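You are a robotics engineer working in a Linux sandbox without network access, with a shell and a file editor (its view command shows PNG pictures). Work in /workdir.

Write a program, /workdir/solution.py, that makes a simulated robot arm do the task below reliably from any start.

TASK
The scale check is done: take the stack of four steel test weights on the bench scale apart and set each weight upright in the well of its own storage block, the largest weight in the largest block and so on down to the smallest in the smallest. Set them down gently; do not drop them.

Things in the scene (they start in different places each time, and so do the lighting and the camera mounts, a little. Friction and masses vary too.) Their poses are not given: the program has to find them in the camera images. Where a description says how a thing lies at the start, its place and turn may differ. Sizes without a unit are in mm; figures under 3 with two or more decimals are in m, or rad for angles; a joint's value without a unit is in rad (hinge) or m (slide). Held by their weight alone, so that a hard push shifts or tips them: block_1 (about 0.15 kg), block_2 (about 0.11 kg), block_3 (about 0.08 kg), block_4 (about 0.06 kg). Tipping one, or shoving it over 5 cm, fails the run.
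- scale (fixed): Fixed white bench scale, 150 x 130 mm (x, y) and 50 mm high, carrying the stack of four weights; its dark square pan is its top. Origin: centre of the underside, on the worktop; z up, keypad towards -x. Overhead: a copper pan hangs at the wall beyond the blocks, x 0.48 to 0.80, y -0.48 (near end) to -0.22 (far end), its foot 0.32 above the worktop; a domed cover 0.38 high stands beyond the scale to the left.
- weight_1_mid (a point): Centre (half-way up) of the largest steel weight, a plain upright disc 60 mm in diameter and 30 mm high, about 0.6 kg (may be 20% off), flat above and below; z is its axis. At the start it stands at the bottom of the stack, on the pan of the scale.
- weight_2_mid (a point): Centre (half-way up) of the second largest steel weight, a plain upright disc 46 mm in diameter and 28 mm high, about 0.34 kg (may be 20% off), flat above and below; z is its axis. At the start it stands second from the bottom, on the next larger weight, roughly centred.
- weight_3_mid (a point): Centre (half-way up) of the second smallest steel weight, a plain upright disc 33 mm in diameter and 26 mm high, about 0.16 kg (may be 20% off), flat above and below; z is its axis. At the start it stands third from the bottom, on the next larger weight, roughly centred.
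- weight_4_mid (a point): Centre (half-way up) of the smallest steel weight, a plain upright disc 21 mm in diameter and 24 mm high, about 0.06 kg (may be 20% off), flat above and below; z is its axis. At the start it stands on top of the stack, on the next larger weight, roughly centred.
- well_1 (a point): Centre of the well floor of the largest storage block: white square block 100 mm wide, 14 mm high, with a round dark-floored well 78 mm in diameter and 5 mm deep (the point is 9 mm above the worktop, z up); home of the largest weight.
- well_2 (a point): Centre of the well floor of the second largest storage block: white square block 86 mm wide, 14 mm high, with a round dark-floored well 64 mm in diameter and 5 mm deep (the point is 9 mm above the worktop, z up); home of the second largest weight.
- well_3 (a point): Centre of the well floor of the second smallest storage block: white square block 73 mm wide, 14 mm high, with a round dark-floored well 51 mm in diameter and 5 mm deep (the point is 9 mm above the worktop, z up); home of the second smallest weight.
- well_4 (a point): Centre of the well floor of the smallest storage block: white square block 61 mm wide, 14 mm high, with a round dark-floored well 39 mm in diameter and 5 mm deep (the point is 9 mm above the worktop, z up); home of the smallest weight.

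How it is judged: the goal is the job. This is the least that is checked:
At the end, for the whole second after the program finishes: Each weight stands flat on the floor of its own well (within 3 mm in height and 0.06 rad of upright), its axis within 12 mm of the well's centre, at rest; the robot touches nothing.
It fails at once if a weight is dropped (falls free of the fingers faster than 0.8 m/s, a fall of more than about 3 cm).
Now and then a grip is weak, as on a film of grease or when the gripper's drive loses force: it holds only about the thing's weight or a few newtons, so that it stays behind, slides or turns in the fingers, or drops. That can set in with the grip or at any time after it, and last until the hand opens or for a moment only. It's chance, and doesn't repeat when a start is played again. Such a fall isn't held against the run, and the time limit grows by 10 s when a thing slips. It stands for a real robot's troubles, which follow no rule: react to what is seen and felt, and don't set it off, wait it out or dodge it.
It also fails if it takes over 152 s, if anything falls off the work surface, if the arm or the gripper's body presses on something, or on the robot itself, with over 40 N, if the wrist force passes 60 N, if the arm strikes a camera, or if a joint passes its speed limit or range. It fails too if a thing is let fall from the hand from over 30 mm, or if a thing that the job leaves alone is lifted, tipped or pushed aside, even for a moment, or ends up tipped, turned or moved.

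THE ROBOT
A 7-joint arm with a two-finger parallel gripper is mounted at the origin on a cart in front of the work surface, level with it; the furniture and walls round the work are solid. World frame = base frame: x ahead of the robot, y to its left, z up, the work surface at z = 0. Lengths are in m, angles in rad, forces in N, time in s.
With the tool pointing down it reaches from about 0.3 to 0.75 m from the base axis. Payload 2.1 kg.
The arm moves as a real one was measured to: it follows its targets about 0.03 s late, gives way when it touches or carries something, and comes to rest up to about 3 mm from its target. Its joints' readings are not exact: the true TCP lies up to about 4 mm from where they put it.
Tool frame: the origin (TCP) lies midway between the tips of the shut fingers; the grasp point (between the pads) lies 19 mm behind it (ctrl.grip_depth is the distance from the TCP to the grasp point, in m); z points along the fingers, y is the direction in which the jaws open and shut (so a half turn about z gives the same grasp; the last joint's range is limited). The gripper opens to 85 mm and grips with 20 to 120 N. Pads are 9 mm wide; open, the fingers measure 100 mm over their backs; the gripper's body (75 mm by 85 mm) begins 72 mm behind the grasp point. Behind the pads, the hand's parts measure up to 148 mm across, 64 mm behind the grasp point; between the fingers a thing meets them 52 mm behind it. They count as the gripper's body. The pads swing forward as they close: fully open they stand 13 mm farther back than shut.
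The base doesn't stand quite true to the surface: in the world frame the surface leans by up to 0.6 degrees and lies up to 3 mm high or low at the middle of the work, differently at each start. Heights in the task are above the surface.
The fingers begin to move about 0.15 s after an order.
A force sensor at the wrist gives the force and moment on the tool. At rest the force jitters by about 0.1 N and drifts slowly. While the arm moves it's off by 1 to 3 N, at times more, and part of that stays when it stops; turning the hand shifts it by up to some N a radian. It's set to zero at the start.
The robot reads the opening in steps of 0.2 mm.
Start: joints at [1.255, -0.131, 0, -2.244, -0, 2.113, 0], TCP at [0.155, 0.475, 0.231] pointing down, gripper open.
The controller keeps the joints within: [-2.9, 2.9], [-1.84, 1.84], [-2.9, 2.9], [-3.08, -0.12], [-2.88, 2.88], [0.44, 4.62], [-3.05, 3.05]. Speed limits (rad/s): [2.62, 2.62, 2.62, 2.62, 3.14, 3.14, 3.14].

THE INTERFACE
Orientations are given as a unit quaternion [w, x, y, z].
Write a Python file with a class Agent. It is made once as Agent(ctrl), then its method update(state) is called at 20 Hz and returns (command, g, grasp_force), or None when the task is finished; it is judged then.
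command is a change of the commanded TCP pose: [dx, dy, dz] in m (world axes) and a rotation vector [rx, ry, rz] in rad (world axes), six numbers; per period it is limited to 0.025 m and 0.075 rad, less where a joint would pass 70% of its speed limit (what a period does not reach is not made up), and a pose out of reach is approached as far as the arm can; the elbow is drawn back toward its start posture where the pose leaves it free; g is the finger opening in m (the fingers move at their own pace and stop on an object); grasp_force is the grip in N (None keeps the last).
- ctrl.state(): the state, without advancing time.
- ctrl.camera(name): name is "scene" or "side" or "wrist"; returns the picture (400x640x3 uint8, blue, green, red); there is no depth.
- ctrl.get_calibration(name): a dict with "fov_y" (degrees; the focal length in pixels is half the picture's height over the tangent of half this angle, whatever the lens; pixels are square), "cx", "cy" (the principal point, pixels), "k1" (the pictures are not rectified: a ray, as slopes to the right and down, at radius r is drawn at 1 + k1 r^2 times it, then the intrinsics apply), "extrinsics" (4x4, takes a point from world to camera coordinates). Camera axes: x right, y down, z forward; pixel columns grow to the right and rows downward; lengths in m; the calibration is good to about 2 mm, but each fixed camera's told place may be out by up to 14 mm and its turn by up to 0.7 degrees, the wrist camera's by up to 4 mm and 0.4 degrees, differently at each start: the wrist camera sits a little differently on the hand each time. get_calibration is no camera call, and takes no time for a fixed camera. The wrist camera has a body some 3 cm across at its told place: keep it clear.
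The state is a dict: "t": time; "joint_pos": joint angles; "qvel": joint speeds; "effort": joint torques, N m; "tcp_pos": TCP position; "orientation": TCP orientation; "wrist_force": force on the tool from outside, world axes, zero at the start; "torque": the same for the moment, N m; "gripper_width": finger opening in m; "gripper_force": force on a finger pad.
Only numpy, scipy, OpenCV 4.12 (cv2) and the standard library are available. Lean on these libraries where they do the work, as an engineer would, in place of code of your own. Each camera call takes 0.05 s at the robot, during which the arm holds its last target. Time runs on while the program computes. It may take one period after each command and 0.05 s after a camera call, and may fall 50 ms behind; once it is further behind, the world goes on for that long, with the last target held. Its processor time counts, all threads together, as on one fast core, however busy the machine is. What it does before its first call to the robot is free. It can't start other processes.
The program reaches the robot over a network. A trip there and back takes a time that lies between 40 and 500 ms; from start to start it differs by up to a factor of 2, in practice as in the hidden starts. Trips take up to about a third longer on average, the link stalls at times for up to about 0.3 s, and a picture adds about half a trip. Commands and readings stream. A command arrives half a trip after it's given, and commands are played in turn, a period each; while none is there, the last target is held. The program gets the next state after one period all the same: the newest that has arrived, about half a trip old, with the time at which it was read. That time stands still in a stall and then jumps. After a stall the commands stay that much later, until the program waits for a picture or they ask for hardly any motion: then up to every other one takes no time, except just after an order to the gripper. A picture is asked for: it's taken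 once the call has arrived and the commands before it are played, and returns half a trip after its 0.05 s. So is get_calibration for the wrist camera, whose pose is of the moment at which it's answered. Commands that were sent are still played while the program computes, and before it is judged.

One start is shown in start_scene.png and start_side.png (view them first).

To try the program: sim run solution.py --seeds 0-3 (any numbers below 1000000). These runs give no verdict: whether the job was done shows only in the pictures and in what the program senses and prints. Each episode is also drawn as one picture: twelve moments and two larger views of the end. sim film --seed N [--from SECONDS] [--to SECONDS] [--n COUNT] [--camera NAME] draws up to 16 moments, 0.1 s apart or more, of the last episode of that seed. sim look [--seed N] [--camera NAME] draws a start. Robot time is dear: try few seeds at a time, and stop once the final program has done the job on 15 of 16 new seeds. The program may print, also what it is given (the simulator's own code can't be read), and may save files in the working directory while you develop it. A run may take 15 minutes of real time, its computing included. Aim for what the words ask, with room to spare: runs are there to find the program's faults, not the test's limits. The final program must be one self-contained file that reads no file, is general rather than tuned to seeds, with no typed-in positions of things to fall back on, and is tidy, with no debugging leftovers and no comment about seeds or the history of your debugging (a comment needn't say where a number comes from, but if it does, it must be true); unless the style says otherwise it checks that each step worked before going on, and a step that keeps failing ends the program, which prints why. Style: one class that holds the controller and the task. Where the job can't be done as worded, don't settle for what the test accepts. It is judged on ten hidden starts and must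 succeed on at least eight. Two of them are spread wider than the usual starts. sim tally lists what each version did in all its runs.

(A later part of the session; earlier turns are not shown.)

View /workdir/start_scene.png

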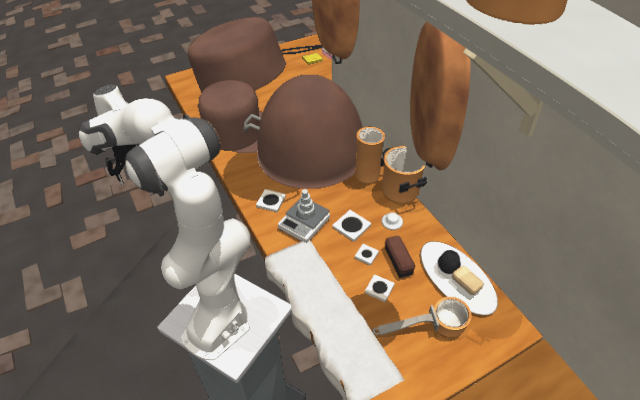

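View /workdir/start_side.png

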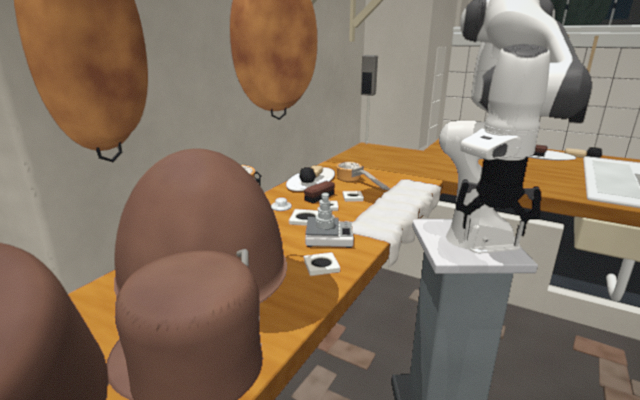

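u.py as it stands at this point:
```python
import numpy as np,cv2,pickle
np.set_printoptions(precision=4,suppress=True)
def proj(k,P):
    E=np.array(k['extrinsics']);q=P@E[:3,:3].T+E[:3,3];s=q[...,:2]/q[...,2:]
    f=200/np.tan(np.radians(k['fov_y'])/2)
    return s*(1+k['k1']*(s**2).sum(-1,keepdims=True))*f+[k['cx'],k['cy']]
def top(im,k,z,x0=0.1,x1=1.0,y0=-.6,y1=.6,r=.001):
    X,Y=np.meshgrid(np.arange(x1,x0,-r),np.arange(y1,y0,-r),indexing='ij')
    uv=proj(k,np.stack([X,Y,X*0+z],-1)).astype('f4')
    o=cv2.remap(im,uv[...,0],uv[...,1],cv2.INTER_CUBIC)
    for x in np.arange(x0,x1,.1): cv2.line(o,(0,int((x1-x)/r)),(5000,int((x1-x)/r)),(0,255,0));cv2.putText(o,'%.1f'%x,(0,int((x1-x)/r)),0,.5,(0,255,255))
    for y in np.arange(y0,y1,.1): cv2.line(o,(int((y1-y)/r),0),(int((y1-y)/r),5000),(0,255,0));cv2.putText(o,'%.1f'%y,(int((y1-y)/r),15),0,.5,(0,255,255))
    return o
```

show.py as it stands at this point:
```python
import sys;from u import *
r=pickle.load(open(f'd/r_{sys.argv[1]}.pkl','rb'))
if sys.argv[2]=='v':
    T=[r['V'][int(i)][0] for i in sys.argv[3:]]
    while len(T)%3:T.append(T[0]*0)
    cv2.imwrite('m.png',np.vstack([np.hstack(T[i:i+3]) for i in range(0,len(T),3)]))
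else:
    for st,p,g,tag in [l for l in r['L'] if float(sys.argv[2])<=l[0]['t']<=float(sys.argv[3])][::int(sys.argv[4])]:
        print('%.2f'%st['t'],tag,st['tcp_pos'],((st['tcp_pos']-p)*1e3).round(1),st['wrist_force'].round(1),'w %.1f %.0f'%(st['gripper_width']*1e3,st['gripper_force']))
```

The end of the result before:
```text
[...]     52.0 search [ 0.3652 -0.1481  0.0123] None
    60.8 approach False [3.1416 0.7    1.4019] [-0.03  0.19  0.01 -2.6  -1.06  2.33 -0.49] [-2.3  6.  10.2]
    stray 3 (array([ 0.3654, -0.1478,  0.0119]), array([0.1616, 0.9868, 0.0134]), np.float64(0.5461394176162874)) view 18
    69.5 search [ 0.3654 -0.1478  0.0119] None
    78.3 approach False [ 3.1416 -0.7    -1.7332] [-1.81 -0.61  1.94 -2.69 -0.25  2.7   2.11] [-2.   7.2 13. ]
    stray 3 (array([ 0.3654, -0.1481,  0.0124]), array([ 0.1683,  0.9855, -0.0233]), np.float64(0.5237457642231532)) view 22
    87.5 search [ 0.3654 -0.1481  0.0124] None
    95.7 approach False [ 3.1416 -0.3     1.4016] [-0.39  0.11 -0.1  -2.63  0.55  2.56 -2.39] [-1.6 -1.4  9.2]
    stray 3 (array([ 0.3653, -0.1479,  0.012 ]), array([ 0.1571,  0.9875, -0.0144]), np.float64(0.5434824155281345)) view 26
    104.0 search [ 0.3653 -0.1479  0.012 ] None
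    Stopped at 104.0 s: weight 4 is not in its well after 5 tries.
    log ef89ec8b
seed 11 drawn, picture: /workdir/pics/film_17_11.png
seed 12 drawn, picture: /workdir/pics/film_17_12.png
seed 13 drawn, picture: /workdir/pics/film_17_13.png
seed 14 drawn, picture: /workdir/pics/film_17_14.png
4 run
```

```bash
cd /workdir; python3 -c "
from u import *
T=[]
for n,I in (('ee0fac5a',(8,10,11)),('ef89ec8b',(9,11,15)),('ee0fac5a',(20,22,23))):
    r=pickle.load(open(f'd/r_{n}.pkl','rb'));T.append(np.hstack([r['V'][i][0] for i in I]))
cv2.imwrite('m.png',np.vstack(T))
r=pickle.load(open('d/r_ee0fac5a.pkl','rb'))
for l in r['L'][::6]:
    if 92<l[0]['t']<108: print(round(l[0]['t'],1),l[3],l[0]['joint_pos'].round(2),l[0]['qvel'].round(1))
"; grep -o "insp . True.*" o.txt | awk '{print $(NF-2)}' | sort | head -5
```

View /workdir/m.png

```text
92.1 deliver2 [-0.01  0.13 -0.05 -2.62 -0.09  3.05  0.14] [-0.  -0.4  0.  -0.   0.1 -0.4 -0.1]
92.4 deliver2 [-0.02 -0.01 -0.04 -2.62 -0.07  2.91  0.12] [-0.  -0.5  0.   0.   0.1 -0.5 -0.1]
92.7 deliver2 [-0.02 -0.12 -0.04 -2.6  -0.06  2.79  0.11] [-0.  -0.2  0.   0.   0.  -0.2 -0. ]
93.0 deliver2 [-0.02 -0.13 -0.04 -2.6  -0.06  2.77  0.11] [-0.  0.  0. -0.  0. -0. -0.]
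93.3 deliver2 [-0.02 -0.12 -0.04 -2.58 -0.03  2.74  0.03] [ 0.   0.1 -0.1  0.3  0.3 -0.3 -0.7]
93.6 deliver2 [-0.02 -0.04 -0.07 -2.44  0.05  2.57 -0.24] [ 0.   0.3 -0.1  0.6  0.1 -0.7 -0.8]
93.9 deliver2 [-0.02  0.06 -0.08 -2.27  0.04  2.38 -0.46] [-0.   0.3  0.   0.5 -0.2 -0.6 -0.6]
94.2 deliver2 [-0.02  0.15 -0.06 -2.14 -0.03  2.25 -0.6 ] [ 0.   0.3  0.1  0.3 -0.3 -0.3 -0.4]
94.5 deliver2 [-0.01  0.24 -0.04 -2.06 -0.14  2.17 -0.71] [ 0.1  0.2  0.1  0.2 -0.4 -0.2 -0.3]
94.8 deliver2 [ 0.03  0.3  -0.03 -2.01 -0.27  2.13 -0.8 ] [ 0.2  0.2  0.   0.1 -0.5 -0.1 -0.2]
95.1 deliver2 [ 0.08  0.34 -0.03 -2.   -0.42  2.12 -0.86] [ 0.2  0.1 -0.   0.  -0.5 -0.  -0.2]
95.4 deliver2 [ 0.14  0.36 -0.04 -2.01 -0.58  2.12 -0.92] [ 0.2  0.  -0.1 -0.1 -0.6  0.1 -0.2]
95.7 deliver2 [ 0.2   0.36 -0.07 -2.05 -0.77  2.17 -0.94] [ 0.2 -0.  -0.1 -0.2 -0.7  0.2 -0. ]
96.0 deliver2 [ 0.25  0.35 -0.12 -2.13 -1.    2.26 -0.92] [ 0.2 -0.1 -0.2 -0.3 -0.9  0.3  0.2]
96.3 deliver2 [ 0.28  0.33 -0.17 -2.2  -1.24  2.33 -0.84] [ 0.1 -0.  -0.1 -0.1 -0.5  0.1  0.2]
96.6 deliver2 [ 0.29  0.33 -0.18 -2.22 -1.29  2.34 -0.82] [ 0.  0. -0.  0.  0. -0.  0.]
96.9 deliver2 [ 0.29  0.35 -0.18 -2.22 -1.3   2.35 -0.81] [ 0.   0.2 -0.   0.  -0.1  0.1  0.2]
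97.2 deliver2 [ 0.3   0.44 -0.19 -2.19 -1.34  2.38 -0.73] [ 0.   0.2 -0.   0.1 -0.1  0.1  0.2]
97.5 deliver2 [ 0.31  0.46 -0.2  -2.18 -1.34  2.39 -0.71] [ 0.  0. -0. -0.  0.  0. -0.]
97.9 lower [ 0.31  0.46 -0.21 -2.17 -1.34  2.39 -0.72] [-0.   0.1 -0.   0.1 -0.   0.  -0.1]
98.2 lower [ 0.32  0.47 -0.22 -2.17 -1.34  2.4  -0.72] [ 0.  0. -0. -0.  0.  0. -0.]
98.5 lower [ 0.32  0.47 -0.22 -2.17 -1.34  2.4  -0.72] [ 0.  0. -0.  0. -0.  0.  0.]
98.6 lower [ 0.33  0.48 -0.23 -2.16 -1.34  2.4  -0.72] [ 0.  0. -0.  0. -0.  0.  0.]
99.1 lower [ 0.33  0.48 -0.23 -2.16 -1.34  2.41 -0.71] [ 0.  0. -0.  0. -0.  0.  0.]
99.4 lower [ 0.34  0.49 -0.24 -2.16 -1.34  2.41 -0.71] [ 0.  0. -0.  0.  0.  0.  0.]
99.7 lower [ 0.34  0.5  -0.24 -2.16 -1.34  2.42 -0.7 ] [ 0.  0. -0.  0. -0.  0.  0.]
100.0 lower [ 0.35  0.51 -0.25 -2.15 -1.34  2.42 -0.7 ] [ 0.  0. -0.  0. -0. -0.  0.]
100.6 release2 [ 0.35  0.51 -0.26 -2.15 -1.34  2.42 -0.69] [ 0.  0. -0.  0.  0. -0. -0.]
101.1  [ 0.36  0.51 -0.26 -2.15 -1.34  2.42 -0.69] [ 0. -0. -0. -0. -0.  0.  0.]
101.4  [ 0.36  0.51 -0.26 -2.15 -1.34  2.42 -0.69] [ 0. -0. -0. -0.  0. -0.  0.]
101.7  [ 0.39  0.46 -0.26 -2.18 -1.31  2.39 -0.71] [ 0.1 -0.2  0.1 -0.1  0.1 -0.2 -0.1]
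102.0 inspect2 [ 0.41  0.43 -0.25 -2.2  -1.29  2.37 -0.72] [ 0. -0.  0. -0.  0. -0. -0.]
102.3 inspect2 [ 0.41  0.42 -0.25 -2.2  -1.28  2.37 -0.73] [ 0.  -0.1  0.  -0.   0.1 -0.1 -0.1]
102.6 inspect2 [ 0.41  0.34 -0.25 -2.22 -1.25  2.34 -0.8 ] [ 0.  -0.2  0.  -0.1  0.1 -0.1 -0.2]
102.9 inspect2 [ 0.41  0.32 -0.25 -2.23 -1.24  2.33 -0.81] [-0. -0.  0.  0.  0. -0.  0.]
103.2 inspect2 [ 0.4   0.33 -0.24 -2.2  -1.14  2.31 -0.84] [-0.1  0.1  0.1  0.3  0.7 -0.2 -0.2]
103.5 inspect2 [ 0.36  0.39 -0.21 -2.07 -0.88  2.21 -0.91] [-0.2  0.2  0.1  0.5  0.9 -0.3 -0.2]
103.8 inspect2 [ 0.31  0.43 -0.2  -1.95 -0.65  2.11 -0.94] [-0.2  0.1  0.   0.4  0.7 -0.3  0. ]
104.1 inspect2 [ 0.26  0.49 -0.2  -1.82 -0.46  2.04 -0.91] [-0.2  0.2  0.   0.4  0.6 -0.3  0.2]
104.4 inspect2 [ 0.2   0.51 -0.19 -1.75 -0.3   1.99 -0.84] [-0.2  0.   0.   0.2  0.5 -0.1  0.3]
104.7 inspect2 [ 0.15  0.51 -0.19 -1.73 -0.17  1.99 -0.73] [-0.2 -0.   0.  -0.   0.4  0.1  0.4]
105.0 inspect2 [ 0.1   0.48 -0.19 -1.76 -0.07  2.03 -0.61] [-0.1 -0.1  0.  -0.2  0.3  0.3  0.5]
105.3 inspect2 [ 0.06  0.43 -0.19 -1.84  0.02  2.14 -0.45] [-0.1 -0.2  0.  -0.3  0.2  0.4  0.5]
105.6 inspect2 [ 0.04  0.37 -0.19 -1.95  0.07  2.27 -0.29] [-0.  -0.2 -0.  -0.3  0.1  0.4  0.5]
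105.9 inspect2 [ 0.04  0.34 -0.18 -2.01  0.08  2.34 -0.2 ] [-0.1 -0.   0.1 -0.   0.   0.1  0.1]
106.2 inspect2 [ 0.02  0.34 -0.16 -2.01  0.08  2.34 -0.19] [-0.1  0.   0.1 -0.  -0.   0.   0. ]
106.5 inspect2 [-0.    0.38 -0.14 -2.02  0.08  2.39 -0.19] [-0.1  0.1  0.1 -0.  -0.   0.2  0. ]
106.8 inspect2 [-0.02  0.39 -0.12 -2.02  0.07  2.41 -0.19] [-0. -0.  0. -0. -0.  0.  0.]
107.4 inspect1 [-0.03  0.39 -0.11 -2.02  0.06  2.41 -0.18] [-0. -0.  0.  0. -0. -0.  0.]
107.7 inspect1 [-0.04  0.33 -0.09 -2.08  0.05  2.41 -0.16] [ 0.1 -0.5  0.1 -0.5 -0.1  0.   0.2]
108.0 inspect1 [ 0.02  0.12 -0.06 -2.3   0.02  2.42 -0.06] [ 0.2 -0.8  0.1 -0.8 -0.1  0.   0.4]
0.42
0.42
0.46
0.52
0.52
```

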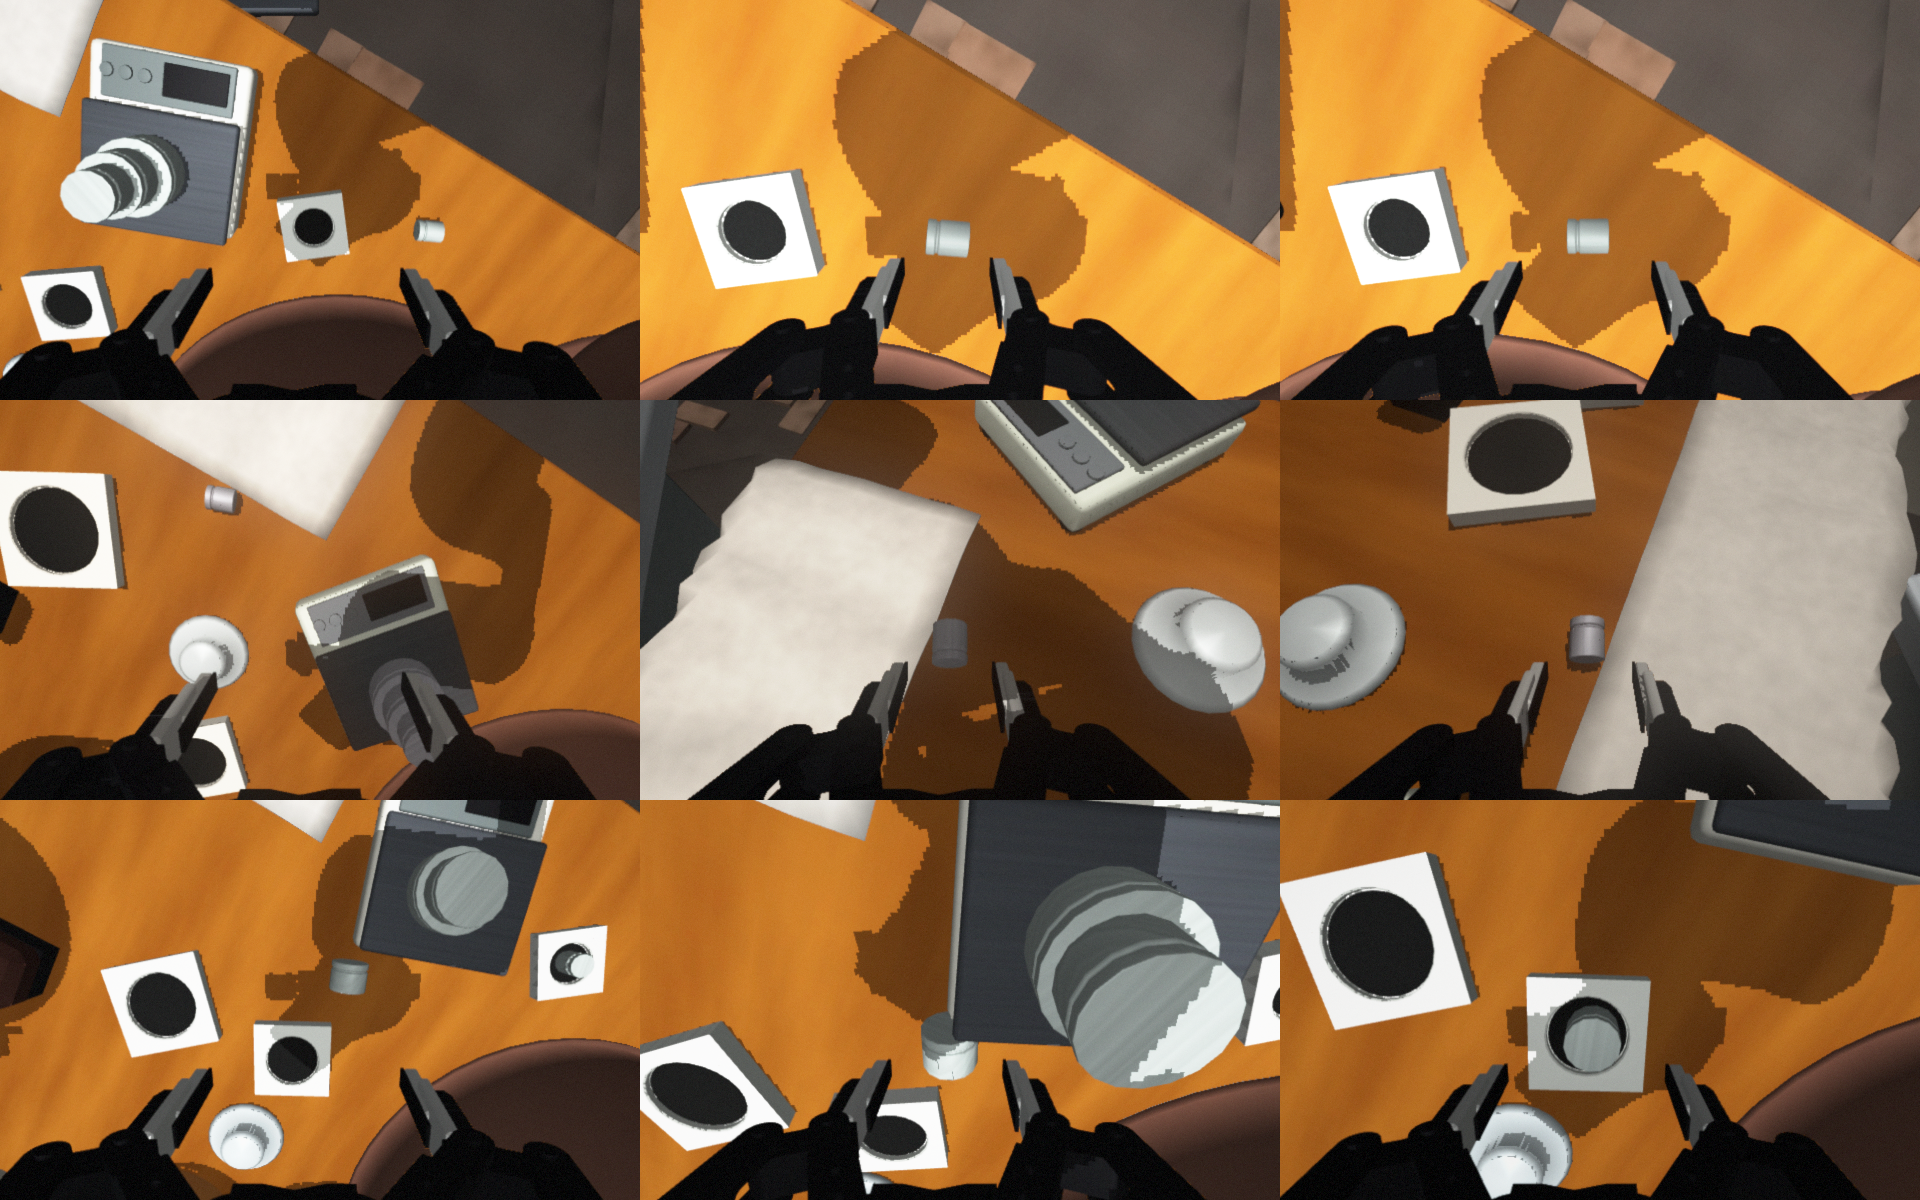

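```bash
cd /workdir; p=$(sim film --seed 13 --from 28.4 --to 47 --n 16 --camera wrist | cut -d' ' -f2); cp $p m.png;  p=$(sim film --seed 13 --from 28.4 --to 32 --n 12 --camera wrist | cut -d' ' -f2); cp $p m2.png; python3 show.py ef89ec8b 42.5 43.3 2;python3 show.py ef89ec8b 60.3 61.1 2
```

View /workdir/m.png

```text
42.50 approach3 [ 0.3614 -0.1652  0.0349] [-1.3 -5.   8.9] [-0.1  0.2  0.1] w 41.0 0
42.60 approach3 [ 0.3618 -0.1623  0.031 ] [-1.5 -5.2  8.7] [0.2 0.4 0.2] w 41.0 0
42.70 approach3 [ 0.3625 -0.1591  0.0273] [-1.3 -5.   8.6] [ 0.1 -0.2  0. ] w 41.0 0
42.80 approach3 [ 0.363  -0.156   0.0237] [-1.3 -4.8  8.5] [ 0.3  0.3 -0.4] w 41.0 0
42.90 approach3 [ 0.3635 -0.153   0.02  ] [-1.2 -4.1  7.7] [ 0.6 -0.2 -0.2] w 41.0 0
43.00  [ 0.364  -0.1503  0.0164] [-0.9 -2.3  5.1] [-1.4 -3.9  7.3] w 41.0 4
43.10  [ 0.3641 -0.1503  0.016 ] [-0.6 -1.8  4.1] [-1.9 -3.9  7.2] w 41.0 3
43.19  [ 0.3642 -0.1502  0.0158] [-0.3  0.3  1.5] [-3.  -4.7  8.7] w 41.0 4
43.30  [ 0.3642 -0.1503  0.0159] [ 0.5  4.4 -3.5] [-2.9 -4.1  7.3] w 41.0 4
60.34 approach3 [ 0.3691 -0.1295  0.0342] [-0.2  7.4  9.3] [0.  0.2 0.2] w 41.0 0
60.44 approach3 [ 0.3685 -0.1328  0.0301] [-0.2  7.3  9. ] [-0.  -0.2 -0.4] w 41.0 0
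60.54 approach3 [ 0.3679 -0.136   0.0264] [-0.3  7.2  8.9] [-0.3 -0.   0.4] w 41.0 0
60.64 approach3 [ 0.3674 -0.139   0.0227] [-0.3  6.9  8.6] [-0.2  0.1 -0.1] w 41.0 0
60.74 approach3 [ 0.367  -0.1419  0.0193] [-0.4  6.   7.6] [ 0.1 -0.2 -0.1] w 41.0 0
60.84  [ 0.367  -0.144   0.0163] [-0.3  4.6  5.4] [-2.3  6.  10.2] w 41.0 5
60.94  [ 0.3671 -0.144   0.0161] [-0.3  4.1  4.6] [-2.9  7.2 11.5] w 41.0 6
61.04  [ 0.3671 -0.144   0.0159] [-0.6  2.   2. ] [-2.7  8.4 12.7] w 41.0 6
```

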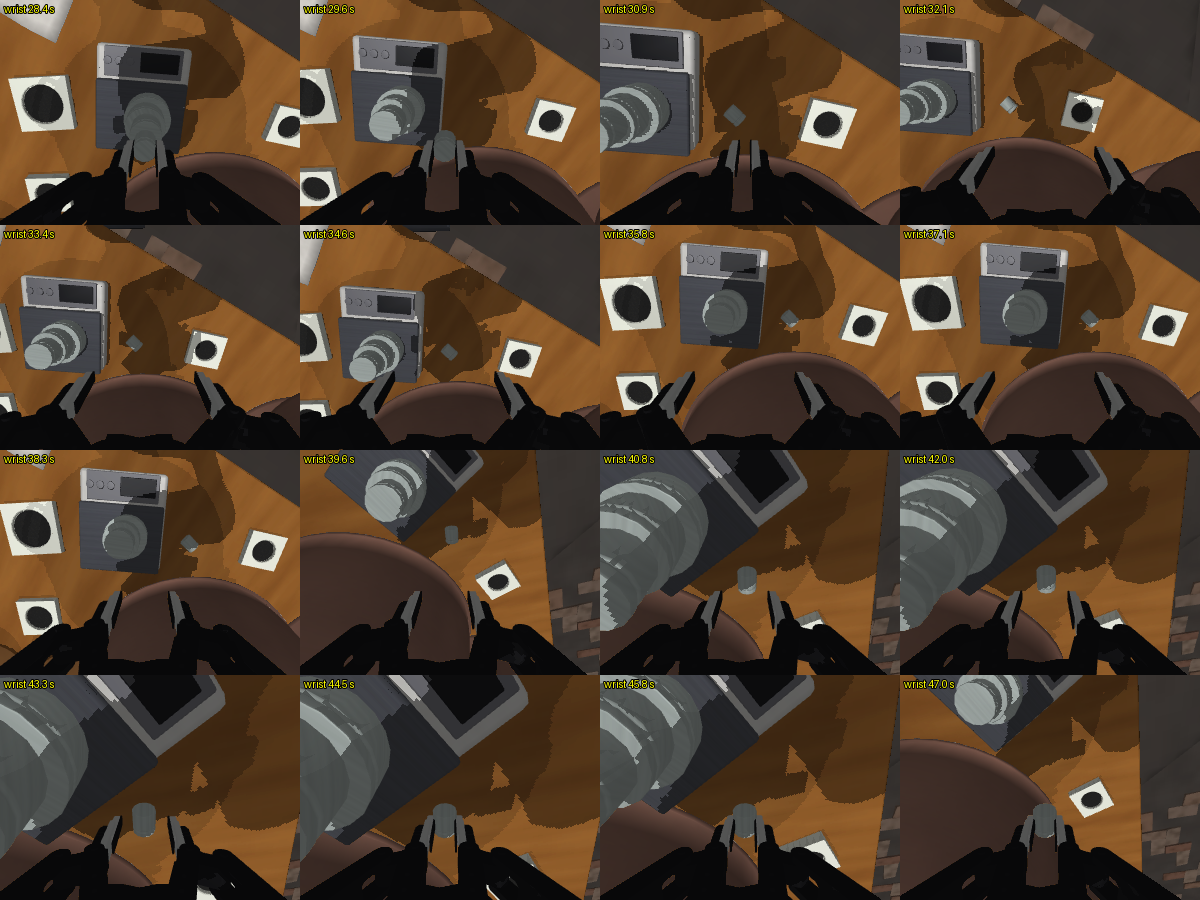

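```bash
cd /workdir; p=$(sim film --seed 13 --from 47.5 --to 58 --n 16 --camera side | cut -d' ' -f2); cp $p m.png; python3 -c "
from u import *
import glob
from scipy.spatial.transform import Rotation as R
for f in glob.glob('d/r_*'):
    r=pickle.load(open(f,'rb'))
    if r['L'][-1][0]['t']>135 and 'ee0f' not in f:
        for l in r['L'][::14]:
            if 47<l[0]['t']<79: print(round(l[0]['t'],1),l[3],l[0]['tcp_pos'].round(3),R.from_quat(np.roll(l[0]['orientation'],-1)).as_euler('xyz')[1:].round(2),l[0]['wrist_force'].round(1))
"
```

View /workdir/m.png

```text
47.1 deliver3 [0.522 0.183 0.169] [-0.29  0.77] [-0.5 -1.  -0.8]
47.8 deliver3 [0.524 0.212 0.157] [-0.06  0.3 ] [ 0.3  0.2 -0.5]
48.5 deliver3 [0.525 0.214 0.114] [ 0.19 -0.21] [ 1.1  0.2 -0.8]
49.2 deliver3 [0.529 0.236 0.091] [ 0.44 -0.74] [1.6 0.4 0.1]
49.9 deliver3 [0.531 0.28  0.092] [ 0.7  -1.25] [-2.7  0.2  1.6]
50.6 deliver3 [0.536 0.309 0.09 ] [ 0.86 -1.6 ] [ 1.  -0.8 -1.4]
51.3 deliver3 [0.534 0.309 0.048] [ 0.86 -1.6 ] [ 1.3 -0.8 -1.5]
52.2 lower [0.536 0.309 0.043] [ 0.87 -1.6 ] [ 1.1 -0.8 -0.7]
52.9 lower [0.536 0.309 0.038] [ 0.87 -1.6 ] [ 1.1 -0.5 -0.9]
53.7 release3 [0.536 0.31  0.034] [ 0.87 -1.6 ] [0.7 0.3 1.4]
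54.6  [0.535 0.308 0.034] [ 0.87 -1.6 ] [-2.3  1.2 -0.6]
55.3 inspect3 [0.537 0.279 0.058] [ 0.87 -1.6 ] [ 1.6 -0.9 -0.6]
56.0 inspect3 [0.537 0.279 0.092] [ 0.87 -1.6 ] [ 1.3 -1.  -0.6]
56.7 inspect3 [0.532 0.284 0.092] [ 0.71 -1.29] [-4.7 -1.2  1.8]
57.4 inspect3 [0.535 0.293 0.092] [ 0.44 -0.81] [ 1.6 -0.2 -0.6]
58.1 inspect3 [0.536 0.303 0.092] [ 0.17 -0.31] [1.  0.4 0.1]
58.8 inspect3 [0.536 0.307 0.091] [ 0. -0.] [0.3 0.7 0.2]
59.5 inspect3 [0.536 0.306 0.066] [-0. -0.] [ 0.4  0.7 -0.1]
60.6 approach3 [0.537 0.307 0.079] [-0.01 -0.  ] [0.8 0.6 0. ]
61.3 approach3 [0.537 0.305 0.091] [-0.   -0.11] [0.5 0.5 0.5]
62.0 approach3 [0.538 0.299 0.091] [-0.   -0.74] [0.5 0.4 0.4]
62.7 approach3 [0.537 0.298 0.064] [-0.   -0.75] [ 1.3  0.3 -0.5]
63.4 approach3 [0.537 0.299 0.053] [ 0.   -0.75] [0.9 0.4 0.2]
64.1 approach3 [0.537 0.299 0.023] [ 0.   -0.75] [ 1.   0.3 -0. ]
65.3 pick3 [0.537 0.298 0.02 ] [-0.   -0.75] [1.  0.4 0.1]
66.1 pick3 [0.537 0.298 0.021] [-0.   -0.75] [ 0.7  0.2 -0.7]
66.8 deliver3 [0.538 0.298 0.037] [-0.   -0.75] [ 0.8  0.4 -0.7]
67.5 deliver3 [0.538 0.298 0.086] [-0.   -0.75] [0.8 0.6 0.3]
68.2 deliver3 [0.537 0.3   0.091] [-0.  -0.6] [ 1.   0.4 -0.5]
68.9 deliver3 [0.536 0.307 0.091] [-0.   -0.01] [ 0.5  0.6 -0.8]
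69.6 deliver3 [0.535 0.306 0.049] [ 0. -0.] [ 0.3  0.4 -1.3]
70.4 lower [0.536 0.306 0.038] [-0. -0.] [ 0.4  0.6 -0.4]
71.1 lower [0.536 0.306 0.034] [-0. -0.] [ 0.5  0.3 -0.7]
71.8 lower [0.536 0.306 0.026] [ 0. -0.] [ 0.3  0.7 -0.2]
72.7 lower [0.536 0.306 0.021] [-0. -0.] [-0.5 -0.3  5.8]
73.5  [0.536 0.306 0.02 ] [-0. -0.] [ 0.6  0.4 -0.4]
74.2 inspect3 [0.537 0.306 0.059] [-0. -0.] [0.6 0.6 0.6]
74.9 inspect3 [0.537 0.307 0.065] [-0. -0.] [ 0.5  0.5 -0.3]
76.0 inspect2 [0.537 0.302 0.07 ] [-0. -0.] [ 0.7  2.3 -0.4]
76.7 inspect2 [0.51  0.138 0.14 ] [-0. -0.] [ 0.7  0.7 -0.1]
77.9 inspect2 [0.498 0.078 0.166] [-0. -0.] [ 0.6  0.5 -0.2]
78.6 inspect2 [0.477 0.078 0.167] [0. 0.] [0.3 0.4 0.1]
```

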